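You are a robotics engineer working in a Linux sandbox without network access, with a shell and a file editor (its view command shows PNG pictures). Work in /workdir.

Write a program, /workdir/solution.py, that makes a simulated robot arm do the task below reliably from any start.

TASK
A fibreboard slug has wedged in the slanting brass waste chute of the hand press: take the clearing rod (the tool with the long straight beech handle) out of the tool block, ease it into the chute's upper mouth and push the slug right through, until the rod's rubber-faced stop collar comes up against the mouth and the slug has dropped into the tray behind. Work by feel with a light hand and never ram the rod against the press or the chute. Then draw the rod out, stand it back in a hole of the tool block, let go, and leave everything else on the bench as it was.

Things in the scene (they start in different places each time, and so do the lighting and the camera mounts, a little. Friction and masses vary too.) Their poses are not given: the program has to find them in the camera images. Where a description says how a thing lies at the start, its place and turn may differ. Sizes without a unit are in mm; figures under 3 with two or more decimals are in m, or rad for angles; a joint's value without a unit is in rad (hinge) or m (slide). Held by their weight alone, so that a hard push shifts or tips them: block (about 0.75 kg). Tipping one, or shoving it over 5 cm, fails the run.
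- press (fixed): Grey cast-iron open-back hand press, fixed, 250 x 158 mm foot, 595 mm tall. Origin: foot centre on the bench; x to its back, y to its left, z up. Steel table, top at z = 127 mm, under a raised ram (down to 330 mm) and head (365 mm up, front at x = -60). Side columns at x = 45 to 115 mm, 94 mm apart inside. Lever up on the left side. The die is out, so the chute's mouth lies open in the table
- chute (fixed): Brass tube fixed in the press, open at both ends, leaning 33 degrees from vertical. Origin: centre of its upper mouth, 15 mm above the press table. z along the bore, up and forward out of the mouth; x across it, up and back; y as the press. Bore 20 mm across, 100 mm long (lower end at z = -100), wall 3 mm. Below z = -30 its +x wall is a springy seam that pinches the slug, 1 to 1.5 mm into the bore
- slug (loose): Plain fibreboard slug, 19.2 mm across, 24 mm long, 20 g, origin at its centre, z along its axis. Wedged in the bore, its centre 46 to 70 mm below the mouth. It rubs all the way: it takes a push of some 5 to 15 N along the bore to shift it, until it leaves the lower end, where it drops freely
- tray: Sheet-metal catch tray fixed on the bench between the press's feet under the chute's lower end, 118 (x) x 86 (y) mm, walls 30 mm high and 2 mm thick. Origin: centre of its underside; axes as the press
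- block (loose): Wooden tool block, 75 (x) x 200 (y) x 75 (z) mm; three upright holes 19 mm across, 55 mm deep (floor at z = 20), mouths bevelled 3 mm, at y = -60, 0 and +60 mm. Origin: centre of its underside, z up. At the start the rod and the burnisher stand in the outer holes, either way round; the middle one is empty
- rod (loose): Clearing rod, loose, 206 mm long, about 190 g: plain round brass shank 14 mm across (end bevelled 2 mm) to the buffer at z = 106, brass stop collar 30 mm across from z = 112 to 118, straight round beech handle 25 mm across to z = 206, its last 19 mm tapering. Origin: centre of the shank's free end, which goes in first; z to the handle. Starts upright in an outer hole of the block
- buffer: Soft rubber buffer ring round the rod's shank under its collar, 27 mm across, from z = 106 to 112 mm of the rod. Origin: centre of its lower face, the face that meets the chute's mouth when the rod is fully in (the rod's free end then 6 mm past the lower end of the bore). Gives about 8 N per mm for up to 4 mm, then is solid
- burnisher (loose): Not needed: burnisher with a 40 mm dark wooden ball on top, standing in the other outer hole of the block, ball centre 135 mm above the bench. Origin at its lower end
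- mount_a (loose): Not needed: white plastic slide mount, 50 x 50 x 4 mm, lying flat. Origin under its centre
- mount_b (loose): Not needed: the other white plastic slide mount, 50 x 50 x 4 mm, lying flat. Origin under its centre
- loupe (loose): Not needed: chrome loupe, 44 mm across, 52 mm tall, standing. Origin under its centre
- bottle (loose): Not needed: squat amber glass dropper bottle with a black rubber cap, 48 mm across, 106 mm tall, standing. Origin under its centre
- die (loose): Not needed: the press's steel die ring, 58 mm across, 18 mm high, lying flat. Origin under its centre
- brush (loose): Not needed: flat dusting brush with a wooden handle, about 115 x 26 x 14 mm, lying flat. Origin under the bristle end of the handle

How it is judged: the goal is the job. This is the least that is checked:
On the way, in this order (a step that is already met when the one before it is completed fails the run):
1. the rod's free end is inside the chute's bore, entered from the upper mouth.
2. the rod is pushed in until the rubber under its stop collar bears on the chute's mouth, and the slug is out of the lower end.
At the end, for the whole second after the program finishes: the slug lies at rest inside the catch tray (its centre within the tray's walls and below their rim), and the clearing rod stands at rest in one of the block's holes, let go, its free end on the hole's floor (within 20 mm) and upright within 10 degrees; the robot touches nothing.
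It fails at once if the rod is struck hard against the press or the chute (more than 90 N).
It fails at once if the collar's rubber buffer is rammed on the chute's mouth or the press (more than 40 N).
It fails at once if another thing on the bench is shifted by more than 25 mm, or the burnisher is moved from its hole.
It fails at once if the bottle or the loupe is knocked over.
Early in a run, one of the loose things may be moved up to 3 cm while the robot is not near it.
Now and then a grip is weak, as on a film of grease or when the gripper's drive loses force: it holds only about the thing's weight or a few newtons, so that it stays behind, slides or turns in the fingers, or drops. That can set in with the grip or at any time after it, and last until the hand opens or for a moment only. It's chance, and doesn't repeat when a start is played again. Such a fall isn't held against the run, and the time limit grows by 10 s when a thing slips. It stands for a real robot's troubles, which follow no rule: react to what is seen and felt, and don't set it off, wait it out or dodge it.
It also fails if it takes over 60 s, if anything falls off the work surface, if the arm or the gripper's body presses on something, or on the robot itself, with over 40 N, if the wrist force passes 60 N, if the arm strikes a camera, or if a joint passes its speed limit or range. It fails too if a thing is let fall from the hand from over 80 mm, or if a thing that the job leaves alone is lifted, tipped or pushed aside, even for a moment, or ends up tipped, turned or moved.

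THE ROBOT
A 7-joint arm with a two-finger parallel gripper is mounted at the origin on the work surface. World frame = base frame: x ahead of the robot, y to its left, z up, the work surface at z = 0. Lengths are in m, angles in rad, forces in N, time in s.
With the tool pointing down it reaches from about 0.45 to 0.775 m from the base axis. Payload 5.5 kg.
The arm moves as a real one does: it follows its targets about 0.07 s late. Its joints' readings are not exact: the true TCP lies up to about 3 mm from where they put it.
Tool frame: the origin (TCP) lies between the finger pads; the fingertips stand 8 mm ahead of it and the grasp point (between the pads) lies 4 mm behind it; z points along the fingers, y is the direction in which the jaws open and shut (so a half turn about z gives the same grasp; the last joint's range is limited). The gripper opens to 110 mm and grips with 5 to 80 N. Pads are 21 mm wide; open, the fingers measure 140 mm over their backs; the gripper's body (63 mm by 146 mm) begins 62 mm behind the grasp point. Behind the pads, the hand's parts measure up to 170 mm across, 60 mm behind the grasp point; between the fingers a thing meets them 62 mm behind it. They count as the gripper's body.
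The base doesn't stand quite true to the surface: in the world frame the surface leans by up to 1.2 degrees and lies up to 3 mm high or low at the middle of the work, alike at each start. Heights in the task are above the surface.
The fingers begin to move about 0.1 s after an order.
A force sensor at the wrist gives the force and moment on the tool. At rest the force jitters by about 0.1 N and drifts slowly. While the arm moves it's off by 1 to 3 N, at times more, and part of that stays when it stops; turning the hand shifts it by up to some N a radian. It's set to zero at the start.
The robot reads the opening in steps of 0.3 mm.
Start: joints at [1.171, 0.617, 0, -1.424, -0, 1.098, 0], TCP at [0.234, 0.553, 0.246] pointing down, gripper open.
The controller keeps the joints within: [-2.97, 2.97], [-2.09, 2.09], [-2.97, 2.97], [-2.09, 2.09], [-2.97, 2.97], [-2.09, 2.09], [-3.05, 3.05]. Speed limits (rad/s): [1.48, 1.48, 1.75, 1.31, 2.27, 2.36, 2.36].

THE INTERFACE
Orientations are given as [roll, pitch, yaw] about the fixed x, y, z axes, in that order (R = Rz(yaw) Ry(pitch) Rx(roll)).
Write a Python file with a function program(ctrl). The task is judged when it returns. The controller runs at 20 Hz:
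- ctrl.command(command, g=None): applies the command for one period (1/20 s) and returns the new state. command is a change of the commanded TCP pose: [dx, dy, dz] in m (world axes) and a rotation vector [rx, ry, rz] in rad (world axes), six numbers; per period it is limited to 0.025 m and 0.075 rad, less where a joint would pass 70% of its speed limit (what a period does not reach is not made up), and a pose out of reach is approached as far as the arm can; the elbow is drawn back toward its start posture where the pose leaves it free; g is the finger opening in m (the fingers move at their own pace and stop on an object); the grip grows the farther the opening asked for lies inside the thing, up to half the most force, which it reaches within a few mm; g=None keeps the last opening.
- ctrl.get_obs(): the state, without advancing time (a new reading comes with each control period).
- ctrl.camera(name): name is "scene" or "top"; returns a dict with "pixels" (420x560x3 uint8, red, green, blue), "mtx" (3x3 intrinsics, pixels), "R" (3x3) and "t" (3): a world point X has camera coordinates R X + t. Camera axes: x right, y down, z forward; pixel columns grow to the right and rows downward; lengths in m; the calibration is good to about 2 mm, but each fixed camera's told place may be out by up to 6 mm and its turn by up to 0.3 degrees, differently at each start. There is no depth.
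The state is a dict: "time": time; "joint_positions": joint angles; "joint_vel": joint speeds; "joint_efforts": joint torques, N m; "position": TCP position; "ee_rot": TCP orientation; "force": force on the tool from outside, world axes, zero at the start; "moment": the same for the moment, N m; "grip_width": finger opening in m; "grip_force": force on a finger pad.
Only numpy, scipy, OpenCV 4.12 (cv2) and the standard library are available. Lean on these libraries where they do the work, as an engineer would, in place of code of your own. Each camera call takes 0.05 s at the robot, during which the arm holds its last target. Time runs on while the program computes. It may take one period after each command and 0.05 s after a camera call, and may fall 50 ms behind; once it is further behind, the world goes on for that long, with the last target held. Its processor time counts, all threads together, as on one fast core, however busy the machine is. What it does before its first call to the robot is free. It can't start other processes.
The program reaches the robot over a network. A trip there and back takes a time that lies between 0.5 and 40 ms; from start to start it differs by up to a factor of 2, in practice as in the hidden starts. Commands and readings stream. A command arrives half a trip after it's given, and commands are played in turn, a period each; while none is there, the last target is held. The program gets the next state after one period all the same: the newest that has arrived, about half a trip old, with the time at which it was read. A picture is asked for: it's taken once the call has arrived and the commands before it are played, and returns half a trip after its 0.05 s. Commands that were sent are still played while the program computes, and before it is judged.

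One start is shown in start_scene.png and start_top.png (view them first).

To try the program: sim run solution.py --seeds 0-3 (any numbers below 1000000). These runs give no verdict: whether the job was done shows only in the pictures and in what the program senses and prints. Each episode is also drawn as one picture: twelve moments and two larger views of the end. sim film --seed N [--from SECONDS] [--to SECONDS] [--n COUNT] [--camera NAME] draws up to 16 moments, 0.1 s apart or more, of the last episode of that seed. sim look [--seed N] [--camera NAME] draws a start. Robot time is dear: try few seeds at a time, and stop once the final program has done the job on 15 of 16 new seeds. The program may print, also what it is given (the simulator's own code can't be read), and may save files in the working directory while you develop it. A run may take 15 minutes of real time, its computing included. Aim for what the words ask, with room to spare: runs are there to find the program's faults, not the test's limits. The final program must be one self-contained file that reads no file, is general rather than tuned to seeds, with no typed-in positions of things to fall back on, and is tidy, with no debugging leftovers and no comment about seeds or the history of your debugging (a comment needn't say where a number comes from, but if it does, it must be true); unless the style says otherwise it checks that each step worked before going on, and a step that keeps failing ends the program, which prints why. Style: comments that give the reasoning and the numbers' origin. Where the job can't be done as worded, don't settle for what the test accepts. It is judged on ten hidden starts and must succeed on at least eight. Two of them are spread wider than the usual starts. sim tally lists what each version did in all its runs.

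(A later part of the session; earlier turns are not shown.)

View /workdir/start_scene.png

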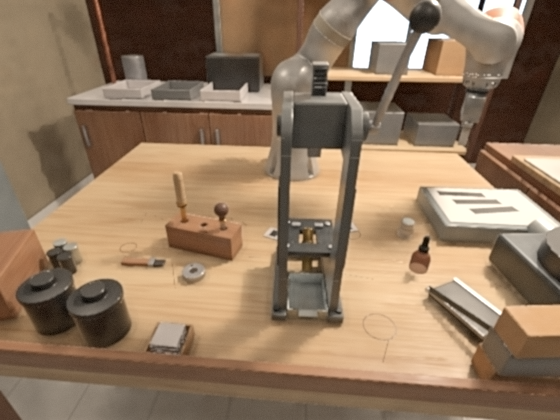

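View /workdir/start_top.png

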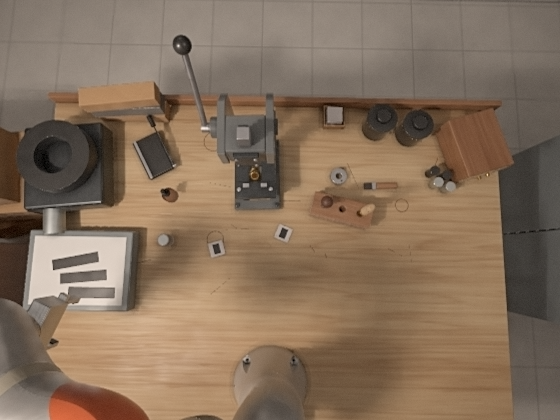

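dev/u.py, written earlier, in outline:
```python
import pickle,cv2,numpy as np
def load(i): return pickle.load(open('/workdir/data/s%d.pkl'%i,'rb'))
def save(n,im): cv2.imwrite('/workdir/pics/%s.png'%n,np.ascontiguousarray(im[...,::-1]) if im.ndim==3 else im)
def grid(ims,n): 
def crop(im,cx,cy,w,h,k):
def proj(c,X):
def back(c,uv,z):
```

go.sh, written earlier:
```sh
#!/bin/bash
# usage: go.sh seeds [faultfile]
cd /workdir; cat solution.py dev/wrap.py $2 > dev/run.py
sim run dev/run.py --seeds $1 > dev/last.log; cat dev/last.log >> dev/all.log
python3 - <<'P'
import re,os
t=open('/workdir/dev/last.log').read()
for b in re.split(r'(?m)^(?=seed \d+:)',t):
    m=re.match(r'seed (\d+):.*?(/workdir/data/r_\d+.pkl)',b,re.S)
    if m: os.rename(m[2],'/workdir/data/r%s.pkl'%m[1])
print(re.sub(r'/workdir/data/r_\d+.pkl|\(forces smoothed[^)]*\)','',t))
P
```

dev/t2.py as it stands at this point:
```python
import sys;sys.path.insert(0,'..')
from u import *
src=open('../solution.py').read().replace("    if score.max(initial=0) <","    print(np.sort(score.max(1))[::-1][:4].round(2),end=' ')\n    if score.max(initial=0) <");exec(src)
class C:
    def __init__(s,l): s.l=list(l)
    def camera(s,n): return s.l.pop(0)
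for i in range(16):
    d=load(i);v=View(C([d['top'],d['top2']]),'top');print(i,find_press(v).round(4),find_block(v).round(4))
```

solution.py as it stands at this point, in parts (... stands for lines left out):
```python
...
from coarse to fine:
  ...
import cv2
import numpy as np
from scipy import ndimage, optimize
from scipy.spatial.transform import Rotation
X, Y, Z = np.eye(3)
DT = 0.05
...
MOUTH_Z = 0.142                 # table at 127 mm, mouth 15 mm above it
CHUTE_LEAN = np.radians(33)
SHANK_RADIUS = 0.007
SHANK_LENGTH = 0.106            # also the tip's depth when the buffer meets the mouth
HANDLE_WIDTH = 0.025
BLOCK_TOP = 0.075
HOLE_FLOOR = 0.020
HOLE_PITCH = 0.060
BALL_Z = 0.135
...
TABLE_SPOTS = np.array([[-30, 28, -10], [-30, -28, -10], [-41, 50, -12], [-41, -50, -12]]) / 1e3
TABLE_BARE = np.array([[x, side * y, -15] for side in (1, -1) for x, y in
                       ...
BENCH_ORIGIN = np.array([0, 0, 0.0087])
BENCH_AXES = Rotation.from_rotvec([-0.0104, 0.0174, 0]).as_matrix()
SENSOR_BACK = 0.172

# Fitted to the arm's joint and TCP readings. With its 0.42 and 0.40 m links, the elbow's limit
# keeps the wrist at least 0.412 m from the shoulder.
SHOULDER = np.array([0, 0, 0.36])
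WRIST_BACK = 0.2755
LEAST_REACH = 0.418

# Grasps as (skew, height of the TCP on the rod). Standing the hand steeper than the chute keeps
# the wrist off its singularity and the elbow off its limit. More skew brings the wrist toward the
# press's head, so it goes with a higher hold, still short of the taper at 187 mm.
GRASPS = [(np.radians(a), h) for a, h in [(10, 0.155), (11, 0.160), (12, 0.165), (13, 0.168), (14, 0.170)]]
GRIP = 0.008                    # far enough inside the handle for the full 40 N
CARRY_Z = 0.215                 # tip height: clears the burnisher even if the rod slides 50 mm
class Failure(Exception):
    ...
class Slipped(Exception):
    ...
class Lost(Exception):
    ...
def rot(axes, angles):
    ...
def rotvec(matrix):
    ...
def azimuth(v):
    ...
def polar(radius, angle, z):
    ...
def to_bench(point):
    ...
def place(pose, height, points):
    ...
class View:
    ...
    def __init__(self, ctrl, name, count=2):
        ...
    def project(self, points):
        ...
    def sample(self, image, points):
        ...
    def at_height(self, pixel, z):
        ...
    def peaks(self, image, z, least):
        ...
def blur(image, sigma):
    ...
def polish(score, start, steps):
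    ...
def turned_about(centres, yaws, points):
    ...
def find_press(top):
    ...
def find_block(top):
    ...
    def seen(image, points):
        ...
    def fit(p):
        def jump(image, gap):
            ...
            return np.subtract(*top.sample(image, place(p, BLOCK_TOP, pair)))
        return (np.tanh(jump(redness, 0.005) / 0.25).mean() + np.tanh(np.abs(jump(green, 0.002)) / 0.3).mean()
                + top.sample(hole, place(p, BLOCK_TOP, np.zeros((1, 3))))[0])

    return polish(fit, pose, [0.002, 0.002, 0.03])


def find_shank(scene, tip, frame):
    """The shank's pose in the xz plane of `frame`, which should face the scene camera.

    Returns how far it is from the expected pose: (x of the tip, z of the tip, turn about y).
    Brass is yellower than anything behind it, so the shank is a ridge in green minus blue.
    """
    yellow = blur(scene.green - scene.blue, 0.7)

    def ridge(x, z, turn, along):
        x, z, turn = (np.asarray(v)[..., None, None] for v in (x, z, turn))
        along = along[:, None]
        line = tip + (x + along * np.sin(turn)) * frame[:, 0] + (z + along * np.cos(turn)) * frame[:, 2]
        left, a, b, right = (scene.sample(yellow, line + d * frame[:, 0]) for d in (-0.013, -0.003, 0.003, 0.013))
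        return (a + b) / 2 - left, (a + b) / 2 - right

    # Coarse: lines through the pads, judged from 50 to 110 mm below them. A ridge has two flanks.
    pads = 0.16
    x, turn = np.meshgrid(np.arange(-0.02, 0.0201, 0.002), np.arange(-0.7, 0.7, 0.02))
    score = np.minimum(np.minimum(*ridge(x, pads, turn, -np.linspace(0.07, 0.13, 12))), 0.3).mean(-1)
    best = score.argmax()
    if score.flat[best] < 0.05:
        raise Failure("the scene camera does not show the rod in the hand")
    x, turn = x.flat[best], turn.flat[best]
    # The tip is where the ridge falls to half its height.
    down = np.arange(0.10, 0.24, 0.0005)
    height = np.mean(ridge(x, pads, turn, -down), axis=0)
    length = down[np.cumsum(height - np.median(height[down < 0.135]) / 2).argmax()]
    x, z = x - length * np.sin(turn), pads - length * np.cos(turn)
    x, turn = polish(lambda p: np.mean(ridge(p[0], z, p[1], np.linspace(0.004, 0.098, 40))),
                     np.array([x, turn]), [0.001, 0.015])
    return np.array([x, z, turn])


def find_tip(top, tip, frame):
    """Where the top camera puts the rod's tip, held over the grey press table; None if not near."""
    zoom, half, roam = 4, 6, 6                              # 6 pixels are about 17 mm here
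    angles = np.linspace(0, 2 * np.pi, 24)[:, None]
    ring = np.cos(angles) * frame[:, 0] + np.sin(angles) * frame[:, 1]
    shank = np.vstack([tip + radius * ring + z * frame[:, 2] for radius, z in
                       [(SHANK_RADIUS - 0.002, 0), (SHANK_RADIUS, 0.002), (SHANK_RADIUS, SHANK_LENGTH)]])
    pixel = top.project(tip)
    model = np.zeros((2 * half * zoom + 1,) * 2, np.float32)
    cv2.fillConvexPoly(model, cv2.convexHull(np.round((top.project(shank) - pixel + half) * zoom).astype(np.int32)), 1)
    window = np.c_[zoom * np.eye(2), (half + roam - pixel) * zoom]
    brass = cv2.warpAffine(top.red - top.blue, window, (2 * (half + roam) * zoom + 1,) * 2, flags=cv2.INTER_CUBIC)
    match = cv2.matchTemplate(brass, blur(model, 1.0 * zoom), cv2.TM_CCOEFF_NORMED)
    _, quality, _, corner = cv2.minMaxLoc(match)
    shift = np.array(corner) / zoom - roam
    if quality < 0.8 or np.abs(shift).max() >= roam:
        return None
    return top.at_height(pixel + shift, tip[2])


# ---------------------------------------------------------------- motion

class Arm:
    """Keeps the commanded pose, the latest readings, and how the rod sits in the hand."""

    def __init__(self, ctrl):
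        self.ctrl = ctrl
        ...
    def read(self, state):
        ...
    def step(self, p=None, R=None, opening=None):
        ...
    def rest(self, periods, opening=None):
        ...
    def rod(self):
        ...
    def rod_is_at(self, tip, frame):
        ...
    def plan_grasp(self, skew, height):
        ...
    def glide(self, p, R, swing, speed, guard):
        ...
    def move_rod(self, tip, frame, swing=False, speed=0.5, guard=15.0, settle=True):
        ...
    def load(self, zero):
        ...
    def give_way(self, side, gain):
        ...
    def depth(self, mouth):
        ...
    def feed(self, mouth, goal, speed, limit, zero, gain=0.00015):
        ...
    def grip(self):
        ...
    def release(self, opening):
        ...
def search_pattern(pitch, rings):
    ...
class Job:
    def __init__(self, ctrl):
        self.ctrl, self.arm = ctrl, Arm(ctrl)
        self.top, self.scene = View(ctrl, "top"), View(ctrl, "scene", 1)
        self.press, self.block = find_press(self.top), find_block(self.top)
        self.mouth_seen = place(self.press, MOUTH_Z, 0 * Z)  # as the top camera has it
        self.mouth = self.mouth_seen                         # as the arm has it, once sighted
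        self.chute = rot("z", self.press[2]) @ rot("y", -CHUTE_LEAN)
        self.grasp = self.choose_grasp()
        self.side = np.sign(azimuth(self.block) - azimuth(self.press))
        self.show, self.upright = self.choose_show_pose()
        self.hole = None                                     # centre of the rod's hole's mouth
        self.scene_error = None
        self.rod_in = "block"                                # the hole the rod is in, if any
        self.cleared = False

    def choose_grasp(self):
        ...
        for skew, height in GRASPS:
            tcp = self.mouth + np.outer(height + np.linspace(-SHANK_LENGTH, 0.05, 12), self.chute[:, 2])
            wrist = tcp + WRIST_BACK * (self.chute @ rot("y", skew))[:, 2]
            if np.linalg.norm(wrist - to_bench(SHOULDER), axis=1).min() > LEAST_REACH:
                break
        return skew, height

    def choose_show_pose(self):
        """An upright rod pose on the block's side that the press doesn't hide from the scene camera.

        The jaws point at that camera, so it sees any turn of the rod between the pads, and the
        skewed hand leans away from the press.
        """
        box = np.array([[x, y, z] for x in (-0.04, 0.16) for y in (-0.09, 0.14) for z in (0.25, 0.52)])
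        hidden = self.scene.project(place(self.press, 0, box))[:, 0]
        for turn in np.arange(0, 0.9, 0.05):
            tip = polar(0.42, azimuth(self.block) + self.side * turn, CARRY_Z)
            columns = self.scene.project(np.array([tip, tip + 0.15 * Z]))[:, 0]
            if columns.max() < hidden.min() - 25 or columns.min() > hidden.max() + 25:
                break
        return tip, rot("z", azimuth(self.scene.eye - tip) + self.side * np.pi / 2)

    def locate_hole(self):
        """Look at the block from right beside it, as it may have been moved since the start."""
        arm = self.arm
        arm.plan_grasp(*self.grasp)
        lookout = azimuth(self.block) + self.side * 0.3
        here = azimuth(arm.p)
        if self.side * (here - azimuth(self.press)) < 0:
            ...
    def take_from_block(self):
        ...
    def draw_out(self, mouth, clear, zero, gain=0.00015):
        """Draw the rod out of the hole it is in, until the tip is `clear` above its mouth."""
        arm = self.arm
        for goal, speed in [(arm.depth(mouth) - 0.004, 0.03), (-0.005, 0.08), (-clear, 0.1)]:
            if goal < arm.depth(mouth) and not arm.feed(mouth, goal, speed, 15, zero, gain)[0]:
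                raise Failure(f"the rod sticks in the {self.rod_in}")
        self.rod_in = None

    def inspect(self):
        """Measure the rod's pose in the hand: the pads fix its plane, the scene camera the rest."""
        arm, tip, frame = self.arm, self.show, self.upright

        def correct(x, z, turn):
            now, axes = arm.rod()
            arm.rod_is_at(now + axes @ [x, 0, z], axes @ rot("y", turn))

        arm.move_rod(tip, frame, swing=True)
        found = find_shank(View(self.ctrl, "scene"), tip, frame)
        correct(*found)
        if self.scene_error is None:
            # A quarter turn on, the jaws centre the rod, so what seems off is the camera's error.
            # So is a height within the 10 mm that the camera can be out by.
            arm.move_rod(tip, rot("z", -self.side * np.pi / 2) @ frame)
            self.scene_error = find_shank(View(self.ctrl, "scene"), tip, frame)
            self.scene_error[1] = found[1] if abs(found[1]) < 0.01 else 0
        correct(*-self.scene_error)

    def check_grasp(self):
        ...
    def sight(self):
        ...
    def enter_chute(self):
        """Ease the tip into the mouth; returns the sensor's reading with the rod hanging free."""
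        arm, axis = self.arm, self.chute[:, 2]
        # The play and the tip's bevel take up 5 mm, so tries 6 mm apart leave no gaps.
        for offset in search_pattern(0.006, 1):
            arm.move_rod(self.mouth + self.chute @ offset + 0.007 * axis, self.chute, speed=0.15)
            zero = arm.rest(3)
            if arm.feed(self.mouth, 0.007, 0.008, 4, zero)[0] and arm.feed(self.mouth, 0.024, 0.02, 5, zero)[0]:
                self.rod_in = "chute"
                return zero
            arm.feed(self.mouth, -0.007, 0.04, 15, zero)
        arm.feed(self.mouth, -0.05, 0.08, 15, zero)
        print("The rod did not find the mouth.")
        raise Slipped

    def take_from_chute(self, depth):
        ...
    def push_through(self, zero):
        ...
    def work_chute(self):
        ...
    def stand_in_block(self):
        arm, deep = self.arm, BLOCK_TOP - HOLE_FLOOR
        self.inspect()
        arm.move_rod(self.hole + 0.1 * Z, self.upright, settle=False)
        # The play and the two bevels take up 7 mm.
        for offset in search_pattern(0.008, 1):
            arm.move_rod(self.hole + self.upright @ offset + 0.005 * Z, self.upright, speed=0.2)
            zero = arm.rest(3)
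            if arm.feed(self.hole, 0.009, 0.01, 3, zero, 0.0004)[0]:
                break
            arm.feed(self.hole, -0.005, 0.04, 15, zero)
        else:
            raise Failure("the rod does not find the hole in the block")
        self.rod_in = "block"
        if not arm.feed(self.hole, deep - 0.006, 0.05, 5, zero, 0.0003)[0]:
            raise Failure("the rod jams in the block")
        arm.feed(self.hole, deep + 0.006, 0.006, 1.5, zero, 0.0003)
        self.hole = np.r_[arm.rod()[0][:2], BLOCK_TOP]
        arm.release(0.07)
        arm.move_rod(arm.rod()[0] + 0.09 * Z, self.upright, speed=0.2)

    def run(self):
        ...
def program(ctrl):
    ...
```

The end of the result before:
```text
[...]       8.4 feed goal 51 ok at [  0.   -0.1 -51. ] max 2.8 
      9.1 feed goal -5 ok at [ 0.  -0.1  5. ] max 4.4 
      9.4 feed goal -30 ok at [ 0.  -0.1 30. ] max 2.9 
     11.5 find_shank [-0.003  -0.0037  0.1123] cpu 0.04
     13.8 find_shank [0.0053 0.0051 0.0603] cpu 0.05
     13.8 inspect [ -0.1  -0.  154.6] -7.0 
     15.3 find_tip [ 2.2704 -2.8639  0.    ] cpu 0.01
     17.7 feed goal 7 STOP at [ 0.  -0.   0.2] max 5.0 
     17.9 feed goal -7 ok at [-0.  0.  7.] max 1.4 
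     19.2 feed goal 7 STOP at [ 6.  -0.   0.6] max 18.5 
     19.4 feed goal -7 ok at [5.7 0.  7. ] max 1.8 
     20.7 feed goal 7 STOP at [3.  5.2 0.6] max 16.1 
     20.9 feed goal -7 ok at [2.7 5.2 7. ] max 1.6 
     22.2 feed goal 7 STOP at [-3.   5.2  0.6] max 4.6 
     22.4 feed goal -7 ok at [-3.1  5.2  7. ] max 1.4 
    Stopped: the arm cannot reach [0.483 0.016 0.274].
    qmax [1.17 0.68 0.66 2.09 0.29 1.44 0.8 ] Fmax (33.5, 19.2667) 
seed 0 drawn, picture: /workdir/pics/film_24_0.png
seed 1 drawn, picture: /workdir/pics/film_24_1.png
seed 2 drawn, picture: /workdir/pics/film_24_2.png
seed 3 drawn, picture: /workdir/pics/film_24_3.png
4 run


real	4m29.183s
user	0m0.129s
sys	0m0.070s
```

```bash
cd /workdir/dev; cat > t3.py <<'E'
import sys
from u import *
exec(open('../solution.py').read())
np.set_printoptions(precision=4,suppress=True,linewidth=160)
class C:
    def __init__(s,l): s.l=list(l)
    def camera(s,n): return s.l.pop(0)
def calls(seed,name):
    L,P,K=pickle.load(open('../data/r%s.pkl'%seed,'rb'))
    for n,k,a in K:
        if n==name: yield View(C([p[2] for p in P[k-2:k]]),''),a
if __name__=='__main__':
    A=[];B=[];T=[]
    for s in range(4):
        for v,a in list(calls(s,'find_shank'))[:2]:
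            c=v.project(a[0]+.07*Z);A.append(crop(v.rgb.astype('u1'),*c,45,90,5));B.append(crop(cv2.cvtColor((250*(v.green-v.blue)).clip(0,255).astype('u1'),8),*c,45,90,5))
        for v,a in calls(s,'find_tip'):
            c=v.project(a[0]);T+=[crop(v.rgb.astype('u1'),*c,45,45,10),crop(cv2.cvtColor((200*(v.red-v.blue)).clip(0,255).astype('u1'),8),*c,45,45,10)]
    save('a',np.vstack([grid(A+B,8),grid(T,4)]))
E
python3 t3.py
```

View /workdir/pics/a.png

View /workdir/pics/film_24_3.png

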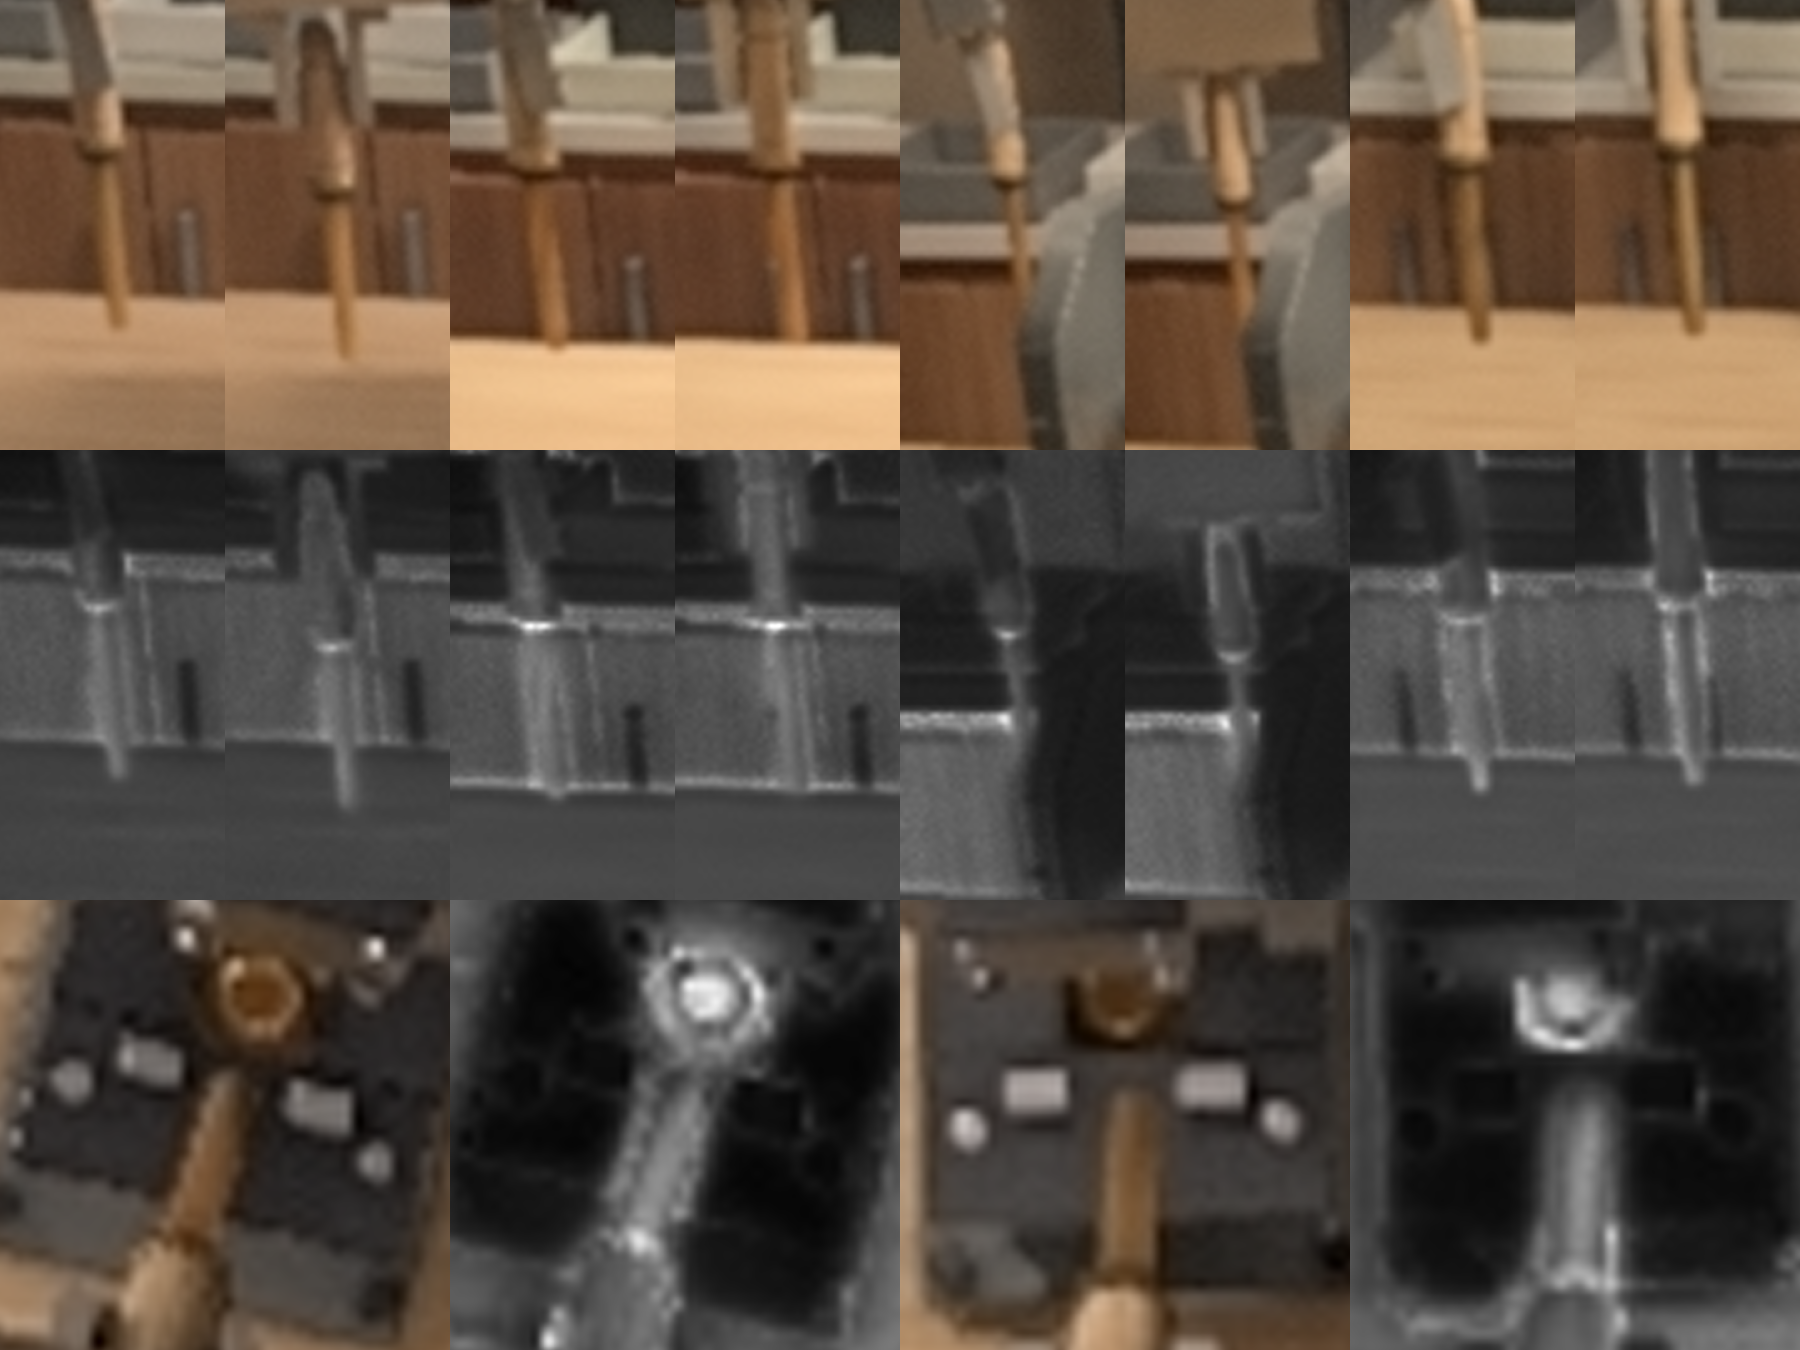

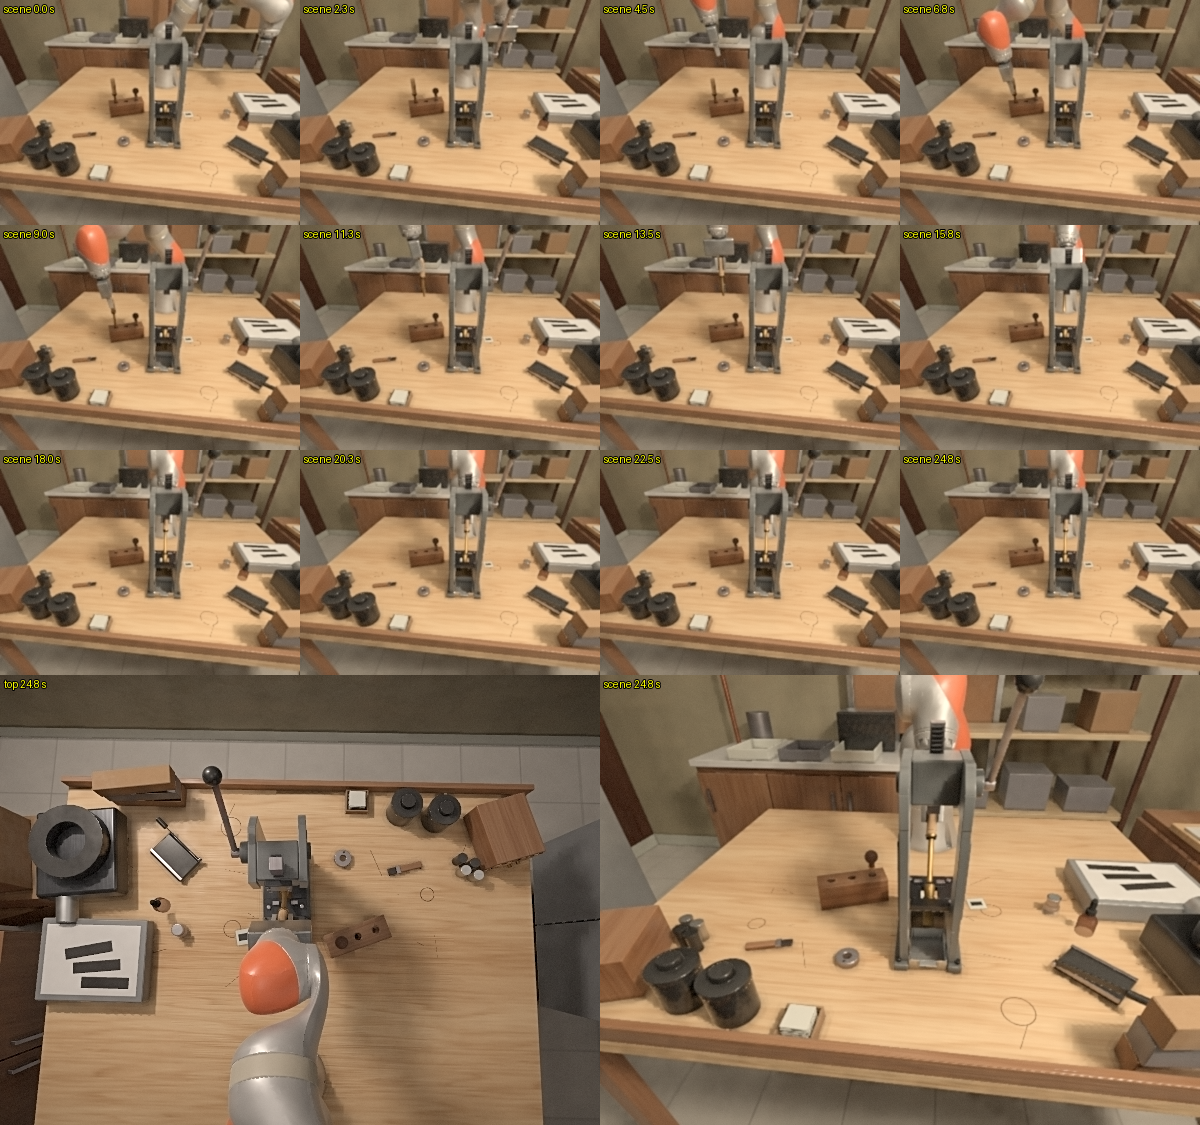

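```bash
cd /workdir/dev; cat > t4.py <<'E'
from t3 import *
L,P,K=pickle.load(open('../data/r3.pkl','rb'))
Rc=rot('z',.044)@rot('y',-CHUTE_LEAN)
for t in(17.7,19.2,20.7,22.2):
    i=np.argmin([abs(l['time']-t) for l in L]);print()
    for l in L[i-2:i+3]: print(l['time'],(l['position']@BENCH_AXES@Rc*1e3).round(2),((l['force']-L[i-8]['force'])@Rc).round(1),((l['moment']-L[i-8]['moment'])@Rc).round(2))

def find_shank(scene, empty, tip, frame):
    change = scene.rgb - empty.rgb
    sharp = blur(cv2.cvtColor(change, cv2.COLOR_RGB2GRAY), .5)
    present = np.tanh(np.linalg.norm(blur(change,.5),axis=2) / 30)
    def outline(n):
        rows=[(s*r,z,s,0) for s in(1,-1) for r,zs in[(.007,np.linspace(.004,.102,n)),(.0125,np.linspace(.121,.135,n//6))] for z in zs]
        rows+=[(x,0,0,-1) for x in np.linspace(-.004,.004,n//3)]
        rows+=[(s*x,.106,0,-1) for s in(1,-1) for x in np.linspace(.009,.013,n//6)]
        return np.array(rows).T
    def score(x,z,turn,o):
        x,z,turn=(np.asarray(v)[...,None] for v in(x,z,turn))
        def at(image,d):
            u,w=o[0]+d*o[2],o[1]+d*o[3]
            return scene.sample(image,tip+(x+u*np.cos(turn)+w*np.sin(turn))[...,None]*frame[:,0]+(z-u*np.sin(turn)+w*np.cos(turn))[...,None]*frame[:,2])
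        return (at(present,-.005)-at(present,.009)+np.tanh(abs(at(sharp,-.002)-at(sharp,.002))/40)).mean(-1)
    a,l,turn=np.meshgrid(np.arange(-.021,.022,.003),np.arange(.136,.212,.004),np.arange(-.6,.61,.025))
    x,z=a-l*np.sin(turn),.16-l*np.cos(turn)
    s=score(x,z,turn,outline(6));b=s.argmax();o=outline(30)
    p=polish(lambda p:score(*p,o),np.array([x.flat[b],z.flat[b],turn.flat[b]]),[.0015,.003,.015])
    return p,score(*p,o)
import time
for s in range(4):
    L,P,K=pickle.load(open('../data/r%s.pkl'%s,'rb'));e=View(C([P[2][2]]),'',1)
    def pose(l): return to_bench(l['position']),BENCH_AXES.T@rot('xyz',l['ee_rot'])
    g=next(l for l in L if l['grip_force']>30);p0,R0=pose(g)
    rp=R0.T@(np.r_[p0[:2],.02]-p0);ra=R0.T@Z
    for n,k,a in [k for k in K if k[0]=='find_shank'][:3]:
        v=View(C([p[2] for p in P[k-2:k]]),'');l=min(L,key=lambda l:abs(l['time']-P[k-1][1]));p,R=pose(l)
        d=(p+R@rp-a[0])@a[1];ax=(R@ra)@a[1];exp=np.array([d[0],d[2],ax[0]])
        t=time.process_time();r,q=find_shank(v,e,*a);print(s,((r-exp)*[1e3,1e3,57.3]).round(1),round(d[1]*1e3),q.round(2),round(time.process_time()-t,2))
E
python3 t4.py
```

```text

17.6167 [565.48  -5.29 -31.36] [-0.   0.2  0.3] [-0.   -0.02  0.01]
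17.6667 [565.45  -5.29 -31.78] [ 0.1 -0.2  0.7] [-0.01  0.03  0.01]
17.7167 [565.47  -5.29 -32.16] [-0.1  0.2  5.1] [-0.01  0.19  0.  ]
17.7667 [565.47  -5.28 -32.51] [-0.3  0.3 10.4] [-0.01  0.41 -0.02]
17.8167 [565.4   -5.29 -32.11] [-0.1  0.3 -1.2] [-0.01 -0.   -0.01]

19.1167 [571.45  -5.29 -30.98] [-0.   0.   0.3] [0.02 0.   0.01]
19.1667 [571.46  -5.28 -31.38] [ 0.  -0.1  0.1] [-0.01 -0.02  0.01]
19.2167 [571.45  -5.28 -31.72] [-0.7  0.1 18.6] [0.01 0.66 0.01]
19.2667 [571.52  -5.3  -31.96] [-1.   0.4 35.1] [0.01 1.27 0.  ]
19.3167 [571.47  -5.28 -31.54] [ 0.2 -0.3 -1.6] [ 0.02 -0.03  0.02]

20.6167 [568.44  -0.09 -30.98] [ 0.3 -0.1 -0.1] [ 0.01  0.01 -0.01]
20.6667 [568.43  -0.09 -31.38] [ 0.2 -0.3  0.4] [-0.    0.01  0.  ]
20.7167 [568.44  -0.06 -31.73] [-0.5 -0.2 16.1] [-0.03  0.6   0.02]
20.7667 [568.5   -0.1  -31.98] [-1.1  0.  33.1] [-0.01  1.25  0.01]
20.8167 [568.46  -0.06 -31.55] [ 0.3 -0.2 -1.6] [-0.   -0.02  0.01]

22.1167 [563.21  -0.08 -31.1 ] [-0.3 -0.3 -0.3] [-0.01 -0.02 -0.01]
22.1667 [563.23  -0.08 -31.49] [-0.4 -0.2 -0.4] [-0.01 -0.02 -0.01]
22.2167 [563.24  -0.07 -31.88] [-0.6 -0.2  4.4] [-0.03  0.17 -0.02]
22.2667 [563.26  -0.09 -32.22] [-0.7 -0.1 11.6] [-0.06  0.44 -0.01]
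22.3167 [563.18  -0.07 -31.82] [-0.6  0.1 -1.6] [-0.02 -0.03 -0.03]
0 [0.8 6.9 0.8] 0 0.97 0.43
0 [ 5.2 19.3 -7.4] -13 0.81 0.41
0 [2.4 4.6 0. ] 0 0.99 0.38
1 [10.8 -1.7  1. ] 0 0.94 0.44
1 [ 1.  -3.7  0.9] -22 1.08 0.38
1 [11.1 -4.3  1. ] 0 0.82 0.38
2 [-2.7 24.  -0.5] 0 0.73 0.38
2 [ 6.9 -0.8 -4.1] -12 0.77 0.36
2 [-3.3  0.8  0.2] 0 0.82 0.37
3 [-3.6 -7.3 -1.8] 0 0.89 0.38
3 [ 1.3 -4.4 -1.8] 3 0.89 0.37
```

```bash
cd /workdir; cat > dev/ed.py <<'E'
import re
P='/workdir/solution.py'
s=open(P).read()
def sub(a,b):
    global s
    assert s.count(a)==1,(s.count(a),a)
    s=s.replace(a,b)
def fn(name,text):
    """replace a function or method"""
    global s
    m=re.search(r'(?m)^( *)def %s\(.*\n(?:(?:\1 +.*)?\n)*'%name,s);old=m[0]
    s=s.replace(old,text.strip('\n')+old[len(old.rstrip('\n')):])
def done(): open(P,'w').write(s)
E
cd dev; python3 - <<'E'
from ed import *
fn('find_shank','''
def find_shank(scene, empty, tip, frame):
    """How far the held rod is from the pose (tip, frame), whose xz plane faces the scene camera.

    Returns (x of the tip, z of the tip, turn about y). The rod's outline is fitted to what has
    changed since the `empty` view, and the black buffer ring pins down the height.
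    """
    change = blur(scene.rgb - empty.rgb, 0.5)
    present = np.tanh(np.linalg.norm(change, axis=2) / 30)
    sharp = cv2.cvtColor(change, cv2.COLOR_RGB2GRAY)        # the cameras blur colour, not brightness
    light = blur(scene.red, 0.6)
    toward = np.sign((scene.eye - tip) @ frame[:, 1])
    ring = np.array([[0.0135 * np.sin(a), toward * 0.0135 * np.cos(a), 0.109] for a in (-0.3, 0, 0.3)])

    def fit(x, z, turn, count):
        def seen(image, points):
            u, v, w = points.T
            return scene.sample(image, tip + np.stack(np.broadcast_arrays(
                x + u * np.cos(turn) + w * np.sin(turn), v, z - u * np.sin(turn) + w * np.cos(turn)), -1) @ frame.T)

        edge = np.array([[side * (SHANK_RADIUS if w < SHANK_LENGTH else HANDLE_WIDTH / 2), 0, w]
                         for side in (1, -1) for w in np.linspace(0.004, 0.135, count)])
        out = np.sign(edge) * X
        sides = (seen(present, edge - 0.005 * out) - seen(present, edge + 0.009 * out)
                 + np.tanh(np.abs(seen(sharp, edge - 0.002 * out) - seen(sharp, edge + 0.002 * out)) / 40))
        end = -np.diff(seen(present, np.outer([0.004, -0.008], Z)))[..., 0]
        dark = np.minimum(seen(light, ring + 0.010 * Z), seen(light, ring - 0.008 * Z)) - seen(light, ring)
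        return sides.mean(-1) + 0.2 * end + 0.4 * np.tanh(dark.mean(-1) / 0.4)

    # Coarse: every way the rod can hang from the pads, which are 160 mm above the expected tip.
    across, length, turn = (g.reshape(-1, 1) for g in np.mgrid[-0.018:0.019:0.003, 0.136:0.212:0.004, -0.6:0.61:0.03])
    poses = np.array([across - length * np.sin(turn), 0.16 - length * np.cos(turn), turn])
    pose = polish(lambda p: fit(*p, 40), poses[:, fit(*poses, 6).argmax(), 0], [0.0015, 0.002, 0.015])
    if fit(*pose, 40) < 0.5:
        raise Failure("the scene camera does not show the rod in the hand")
    return pose
''')
fn('find_tip','''
def find_tip(top, tip, frame):
    """Where the top camera puts the rod's tip, held over the grey press table; None if not near."""
    axis, ray = frame[:, 2], tip - top.eye
    side = np.cross(axis, ray) / np.linalg.norm(np.cross(axis, ray))
    # The outline: both flanks of the last 40 mm, and the near half of the rim behind the bevel.
    rim = [np.sin(a) * side + np.cos(a) * np.cross(axis, side) for a in np.linspace(-1.1, 1.1, 12)]
    out = np.array(rim + [side] * 10 + [-side] * 10)
    edge = SHANK_RADIUS * out + np.outer(np.r_[[0.002] * 12, np.tile(np.linspace(0.004, 0.04, 10), 2)], axis)
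    light = blur(np.log(cv2.cvtColor(top.rgb, cv2.COLOR_RGB2GRAY) + 12), 0.5)
    warm = blur(top.rgb[..., 0] - top.rgb[..., 2], 0.7)

    def fit(shift):
        def jump(image, gap):
            points = tip + (shift @ [X, Y])[..., None, :] + edge
            return top.sample(image, points - gap * out) - top.sample(image, points + gap * out)
        return (np.tanh(jump(warm, 0.005) / 40) + np.tanh(np.abs(jump(light, 0.002)) / 0.5)).mean(-1)

    shifts = np.mgrid[-0.017:0.0171:0.001, -0.017:0.0171:0.001].reshape(2, -1).T
    shift = polish(fit, shifts[fit(shifts).argmax()], [0.001, 0.001])
    return tip + shift @ [X, Y] if fit(shift) > 0.4 and np.abs(shift).max() < 0.016 else None
''')
fn('choose_show_pose','''
    def choose_show_pose(self):
        """An upright rod pose near the block that the press doesn't hide from the scene camera.

        The jaws point at that camera, so it sees any turn of the rod between the pads, and the
        skewed hand leans away from the press.
        """
        box = np.array([[x, y, z] for x in (-0.04, 0.16) for y in (-0.08, 0.14) for z in (0.25, 0.52)])
        hidden = self.scene.project(place(self.press, 0, box))[:, 0]
        tips = np.array([polar(radius, azimuth(self.press) + self.side * turn, CARRY_Z)
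                         for radius in np.arange(0.42, 0.63, 0.02) for turn in np.arange(0.5, 1.3, 0.05)])
        columns = self.scene.project(tips)[:, 0]
        margin = np.maximum(hidden.min() - columns, columns - hidden.max())      # in pixels
        nearest = polar(0.42, azimuth(self.block), CARRY_Z)
        tip = tips[(0.05 * np.minimum(margin, 15) - np.linalg.norm(tips - nearest, axis=1)).argmax()]
        return tip, rot("z", azimuth(self.scene.eye - tip) + self.side * np.pi / 2)
''')
fn('inspect','''
    def inspect(self):
        """See whether the rod has slid or turned between the pads, and if so allow for it."""
        arm = self.arm
        arm.move_rod(self.show, self.upright, swing=True)
        found = find_shank(View(self.ctrl, "scene"), self.scene, self.show, self.upright)
        if self.scene_error is None:
            # On the first look, an offset within what the cameras can be out by is taken as theirs.
            self.scene_error = np.where(np.abs(found) < [0.016, 0.009, np.radians(2)], found, 0)
        x, z, turn = found - self.scene_error
        if max(abs(x), abs(z)) > 0.0025 or abs(turn) > np.radians(2):            # beyond the fit's noise
            arm.rod_is_at(self.show + self.upright @ [x, 0, z], self.upright @ rot("y", turn))
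''')
sub('View(ctrl, "scene", 1)','View(ctrl, "scene")')
sub('LEAST_REACH = 0.418','LEAST_REACH = 0.430')
sub("self.chute @ offset + 0.007 * axis","self.chute @ offset + 0.008 * axis")
sub("arm.feed(self.mouth, 0.007, 0.008, 4, zero)[0] and arm.feed(self.mouth, 0.024, 0.02, 5, zero)[0]","arm.feed(self.mouth, 0.005, 0.006, 4, zero)[0] and arm.feed(self.mouth, 0.018, 0.012, 4, zero)[0]")
sub("arm.feed(self.mouth, -0.007, 0.04","arm.feed(self.mouth, -0.008, 0.04")
sub("offset + 0.005 * Z","offset + 0.007 * Z")
sub("deep - 0.006, 0.05","deep - 0.008, 0.05")
sub("deep + 0.006, 0.006, 1.5, zero","deep + 0.012, 0.008, 2.5, zero")
done()
E
cat > probe.py <<'E'
_ec=Job.enter_chute
def _probe(self):
    zero=_ec(self);arm=self.arm;c=[]
    for ax in(0,1,0):
        e=[];d=self.chute[:,ax]
        for s in(1,-1):
            for _ in range(40):
                arm.step(arm.p+s*.0004*d)
                f=-s*arm.load(zero)[1]@d
                if f>.4: break
            e.append(arm.true_p@d)
        for _ in range(4): arm.step(arm.p+(np.mean(e)-arm.p@d)*d*.7)
    t=arm.rod()[0]+arm.depth(self.mouth)*self.chute[:,2]
    print('TRUTH',((t-self.mouth)@self.chute*1e3).round(1),'gap',round((e[0]-e[1])*1e3,1));_w.calls.append(('truth',0,[t,self.mouth_seen,self.chute]))
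    return zero
Job.enter_chute=_probe
E
time ./go.sh 0-5 dev/probe.py
```

```text
seed 0: ran (45.16 s, 0.06 s of it while the program computed)
  peaks : {'wrist_N': 12.02, 'joint_speed': 0.7}
  printed:
      0.0 find_press [ 0.6231  0.1407 -0.2735] cpu 0.24
      0.0 find_block [ 0.506  -0.4053 -0.2578] cpu 0.26
      0.0 choose_grasp 10.0 
      4.5 find_block [ 0.506  -0.4053 -0.2592] cpu 0.32
      9.7 feed goal 51 ok at [ -0.  -0. -51.] max 2.4 
     10.4 feed goal -5 ok at [-0. -0.  5.] max 3.8 
     10.7 feed goal -30 ok at [-0. -0. 30.] max 3.1 
     13.6 find_shank [ 0.002   0.0048 -0.0029] cpu 0.42
     13.6 inspect [  0.   0. 155.] -10.0 
     15.8 find_tip [6.5735 1.8488 0.    ] cpu 0.05
     19.6 feed goal 5 ok at [-0. -0. -5.] max 0.1 
     20.8 feed goal 18 ok at [ -0.   0. -18.] max 0.3 
    TRUTH [-3.  -0.9 -0. ] gap 7.3
     29.7 feed goal 98 ok at [ -3.   -1.3 -98. ] max 6.6 
     31.4 feed goal 116 STOP at [  -3.2   -1.5 -108.5] max 12.5 
     31.6 feed goal 104 ok at [  -3.3   -1.6 -104.5] max 0.0 
     33.0 feed goal -5 ok at [-3.3 -1.6  5. ] max 1.9 
     33.5 feed goal -50 ok at [-3.3 -1.6 50. ] max 1.7 
     35.6 find_shank [-0.0007  0.0066  0.02  ] cpu 0.41
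     35.6 inspect [ -0.8   0.  153.3] -8.7 
     40.5 feed goal 9 ok at [-0.2 -0.3 -9. ] max 0.4 
     41.3 feed goal 47 ok at [ -0.2  -0.4 -47. ] max 1.5 
     42.2 feed goal 67 STOP at [ -0.2  -0.5 -54.2] max 7.1 
    Done: the collar met the mouth and the rod is back in the block.
    qmax [1.17 0.97 0.69 1.87 0.48 1.72 1.02] Fmax (14.3, 42.325) 
seed 1: ran (43.02 s, 0.11 s of it while the program computed)
  peaks : {'wrist_N': 18.64, 'joint_speed': 0.5}
  printed:
      0.0 find_press [0.6097 0.1679 0.2766] cpu 0.21
      0.0 find_block [ 0.4217 -0.3603 -3.1895] cpu 0.28
      0.0 choose_grasp 10.0 
      4.5 find_block [ 0.4227 -0.3604 -3.1874] cpu 0.26
      8.7 feed goal 51 ok at [ -0.  -0. -51.] max 3.3 
      9.4 feed goal -5 ok at [-0. -0.  5.] max 4.1 
      9.7 feed goal -30 ok at [-0. -0. 30.] max 3.0 
     11.6 find_shank [ 0.012  -0.008  -0.0005] cpu 0.41
     11.6 inspect [  0.   0. 155.] -10.0 
     14.0 find_tip [ 5.4225 10.0758  0.    ] cpu 0.06
     17.8 feed goal 5 ok at [-0.  0. -5.] max 0.6 
     18.9 feed goal 18 ok at [ -0.4  -0.4 -18. ] max 0.8 
    TRUTH [-3.8 -2.3  0. ] gap 7.4
     27.7 feed goal 98 ok at [ -3.8  -2.3 -98. ] max 6.3 
     30.0 feed goal 116 STOP at [  -3.9   -2.3 -112.1] max 12.1 
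     30.2 feed goal 108 ok at [  -4.    -2.3 -108.1] max 0.0 
     31.6 feed goal -5 ok at [-4.  -2.3  5. ] max 1.3 
     32.1 feed goal -50 ok at [-4.  -2.3 50. ] max 0.8 
     34.3 find_shank [ 0.0101 -0.006   0.0128] cpu 0.43
     34.3 inspect [  0.   0. 155.] -10.0 
     38.2 feed goal 9 ok at [ 0. -0. -9.] max 0.5 
     39.0 feed goal 47 ok at [  0.  -0. -47.] max 0.9 
     40.1 feed goal 67 STOP at [  0.   -0.  -55.8] max 12.6 
    Done: the collar met the mouth and the rod is back in the block.
    qmax [1.17 0.64 0.69 1.95 0.25 1.43 0.6 ] Fmax (20.6, 40.1917) 
seed 2: ran (42.25 s, 0.12 s of it while the program computed)
  peaks : {'wrist_N': 36.36, 'joint_speed': 0.7}
  printed:
      0.0 find_press [ 0.5842 -0.0806 -0.2593] cpu 0.20
      0.0 find_block [ 0.417  -0.34   -3.0407] cpu 0.29
      0.0 choose_grasp 10.0 
      4.5 find_block [ 0.4167 -0.34   -3.0428] cpu 0.25
      8.6 feed goal 51 ok at [  0.   -0.9 -51. ] max 3.7 
      9.3 feed goal -5 ok at [ 0.  -0.9  5. ] max 4.7 
      9.6 feed goal -30 ok at [ 0.  -0.9 30. ] max 2.9 
     11.9 find_shank [-0.0027 -0.0078 -0.0259] cpu 0.42
     11.9 inspect [  0.   0. 155.] -10.0 
     14.0 find_tip [-0.0347  3.8838  0.    ] cpu 0.04
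     17.8 feed goal 5 ok at [ 0.  0. -5.] max 0.2 
     18.9 feed goal 18 ok at [  0.   0. -18.] max 0.2 
    TRUTH [0.  0.7 0. ] gap 6.7
     28.2 feed goal 98 ok at [ -0.8   1.  -98. ] max 7.4 
     28.9 feed goal 116 STOP at [  -0.9    0.9 -101.9] max 12.3 
     29.0 feed goal 98 ok at [ -1.1   0.9 -97.9] max 0.0 
     30.3 feed goal -5 ok at [-1.1  0.9  5. ] max 2.8 
     30.8 feed goal -50 ok at [-1.1  0.9 50. ] max 1.9 
     33.0 find_shank [-0.0132 -0.0084  0.0369] cpu 0.44
     33.0 inspect [  0.7   0.  156. ] -6.4 
     37.5 feed goal 9 ok at [ 0. -0. -9.] max 0.5 
     38.3 feed goal 47 ok at [  0.  -0. -47.] max 1.8 
     39.4 feed goal 67 STOP at [  0.   -0.  -55.8] max 7.1 
    Done: the collar met the mouth and the rod is back in the block.
    qmax [1.17 0.65 0.67 2.02 0.22 1.63 0.45] Fmax (19.7, 39.4583) 
seed 3: stopped at 60.00 s: out of time (60.0 s, 0.07 s of it while the program computed)
  peaks : {'wrist_N': 17.65, 'joint_speed': 0.51}
  printed:
      0.0 find_press [0.5788 0.0173 0.0442] cpu 0.18
      0.0 find_block [ 0.4537 -0.2121  0.3643] cpu 0.25
      0.0 choose_grasp 12.0 
      4.2 find_block [ 0.4537 -0.2121  0.3643] cpu 0.26
      8.5 feed goal 51 ok at [  0.   -0.1 -51. ] max 2.8 
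      9.2 feed goal -5 ok at [ 0.  -0.1  5. ] max 4.2 
      9.5 feed goal -30 ok at [ 0.  -0.1 30. ] max 2.9 
     11.6 find_shank [-0.0048 -0.004   0.0032] cpu 0.33
     11.6 inspect [  0.   0. 165.] -12.0 
     13.8 find_tip None cpu 0.07
    The rod has shifted in the fingers: standing it in the block to grip it afresh.
     15.9 find_shank [-0.0047 -0.004   0.0037] cpu 0.38
     15.9 inspect [  0.   0. 165.] -12.0 
     20.0 feed goal 9 ok at [ 0.  0. -9.] max 0.3 
     20.8 feed goal 47 ok at [  0.   0. -47.] max 1.2 
     21.9 feed goal 67 STOP at [  0.    0.  -55.8] max 10.5 
     26.7 feed goal 51 ok at [  0.   -0.1 -51. ] max 3.0 
     27.4 feed goal -5 ok at [ 0.  -0.1  5. ] max 4.0 
     27.7 feed goal -30 ok at [ 0.  -0.1 30. ] max 3.2 
     29.8 find_shank [-0.0045 -0.0039 -0.0047] cpu 0.40
     29.8 inspect [  0.   0. 165.] -12.0 
     31.9 find_tip None cpu 0.06
    The rod has shifted in the fingers: standing it in the block to grip it afresh.
     34.1 find_shank [-0.0045 -0.0039 -0.0044] cpu 0.38
     34.1 inspect [  0.   0. 165.] -12.0 
     38.2 feed goal 9 ok at [-0.  0. -9.] max 0.4 
     39.0 feed goal 47 ok at [ -0.   0. -47.] max 1.5 
     40.1 feed goal 67 STOP at [ -0.    0.  -55.8] max 8.6 
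     44.9 feed goal 51 ok at [  0.  -0. -51.] max 3.1 
     45.6 feed goal -5 ok at [ 0. -0.  5.] max 4.1 
     45.9 feed goal -30 ok at [ 0. -0. 30.] max 2.0 
     48.0 find_shank [-0.0043 -0.0039 -0.0065] cpu 0.30
     48.0 inspect [  0.   0. 165.] -12.0 
     50.1 find_tip None cpu 0.06
    The rod has shifted in the fingers: standing it in the block to grip it afresh.
     52.3 find_shank [-0.0047 -0.0039 -0.0017] cpu 0.37
     52.3 inspect [  0.   0. 165.] -12.0 
     56.4 feed goal 9 ok at [-0.  0. -9.] max 0.5 
     57.1 feed goal 47 ok at [ -0.   0. -47.] max 1.2 
     58.2 feed goal 67 STOP at [ -0.    0.  -55.8] max 8.5 
    qmax [1.17 0.68 0.63 2.01 0.29 1.49 0.78] Fmax (18.3, 21.9833) 
seed 4: ran (41.73 s, 0.05 s of it while the program computed)
  peaks : {'wrist_N': 19.77, 'joint_speed': 0.46}
  printed:
      0.0 find_press [ 0.6005  0.1368 -0.2527] cpu 0.20
      0.0 find_block [ 0.4662 -0.2492  3.0738] cpu 0.25
      0.0 choose_grasp 10.0 
      4.3 find_block [ 0.4662 -0.2501  3.0697] cpu 0.29
      8.5 feed goal 51 ok at [  0.    0.2 -51. ] max 3.5 
      9.2 feed goal -5 ok at [-0.   0.2  5. ] max 5.0 
      9.5 feed goal -30 ok at [-0.   0.2 30. ] max 3.0 
     11.2 find_shank [ 0.0057  0.0031 -0.0052] cpu 0.37
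     11.2 inspect [  0.   0. 155.] -10.0 
     13.3 find_tip [1.2637 3.7948 0.    ] cpu 0.06
     17.1 feed goal 5 ok at [-0.  0. -5.] max 0.3 
     18.2 feed goal 18 ok at [ -0.1   0.  -18. ] max 0.5 
    TRUTH [-3.8  0.3  0. ] gap 7.5
     27.3 feed goal 98 ok at [ -3.8   0.2 -98. ] max 8.1 
     29.1 feed goal 116 STOP at [  -3.9    0.1 -109.1] max 13.1 
     29.3 feed goal 105 ok at [  -4.     0.1 -105.1] max 0.0 
     30.7 feed goal -5 ok at [-4.   0.2  5. ] max 2.4 
     31.2 feed goal -50 ok at [-4.   0.2 50. ] max 1.4 
     33.0 find_shank [0.0037 0.0027 0.0107] cpu 0.38
     33.0 inspect [  0.   0. 155.] -10.0 
     36.9 feed goal 9 ok at [ 0.4  1.2 -9. ] max 1.1 
     37.7 feed goal 47 ok at [  0.4   1.2 -47. ] max 1.1 
     38.8 feed goal 67 STOP at [  0.4   1.3 -55.8] max 9.1 
    Done: the collar met the mouth and the rod is back in the block.
    qmax [1.17 0.62 0.67 1.88 0.47 1.39 1.  ] Fmax (21.0, 38.9333) 
seed 5: ran (41.83 s, 0.06 s of it while the program computed)
  peaks : {'wrist_N': 19.76, 'joint_speed': 0.45}
  printed:
      0.0 find_press [ 0.653   0.0891 -0.1426] cpu 0.21
      0.0 find_block [ 0.4215 -0.1974  0.274 ] cpu 0.28
      0.0 choose_grasp 10.0 
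      4.2 find_block [ 0.422  -0.1977  0.27  ] cpu 0.27
      8.4 feed goal 51 ok at [ -0.   -0.1 -51. ] max 3.9 
      9.1 feed goal -5 ok at [-0.  -0.1  5. ] max 4.7 
      9.4 feed goal -30 ok at [-0.  -0.1 30. ] max 3.2 
     11.3 find_shank [ 0.0042 -0.0007 -0.0116] cpu 0.36
     11.3 inspect [  0.   0. 155.] -10.0 
     13.4 find_tip [0.4128 1.0246 0.    ] cpu 0.06
     17.2 feed goal 5 ok at [-0.  0. -5.] max 0.3 
     18.4 feed goal 18 ok at [ -0.   0. -18.] max 0.3 
    TRUTH [-2.4  0.1  0. ] gap 7.2
     27.6 feed goal 98 ok at [ -2.5   0.3 -98. ] max 6.4 
     29.1 feed goal 116 STOP at [  -2.7    0.2 -107.3] max 11.8 
     29.3 feed goal 103 ok at [  -2.8    0.1 -103.3] max 0.0 
     30.7 feed goal -5 ok at [-2.8  0.1  5. ] max 2.7 
     31.2 feed goal -50 ok at [-2.8  0.1 50. ] max 2.5 
     33.1 find_shank [ 0.0023 -0.0007  0.0048] cpu 0.41
     33.1 inspect [  0.   0. 155.] -10.0 
     37.0 feed goal 9 ok at [ 0.  0. -9.] max 0.3 
     37.8 feed goal 47 ok at [  0.   0. -47.] max 1.1 
     38.9 feed goal 67 STOP at [  0.    0.  -55.8] max 9.7 
    Done: the collar met the mouth and the rod is back in the block.
    qmax [1.17 0.62 0.67 1.87 0.35 1.4  0.85] Fmax (20.8, 38.9917) 
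seed 0 drawn, picture: /workdir/pics/film_30_0.png
seed 1 drawn, picture: /workdir/pics/film_30_1.png
seed 2 drawn, picture: /workdir/pics/film_30_2.png
seed 3 drawn, picture: /workdir/pics/film_30_3.png
seed 4 drawn, picture: /workdir/pics/film_30_4.png
seed 5 drawn, picture: /workdir/pics/film_30_5.png
6 run


real	6m16.559s
user	0m0.132s
sys	0m0.065s
```

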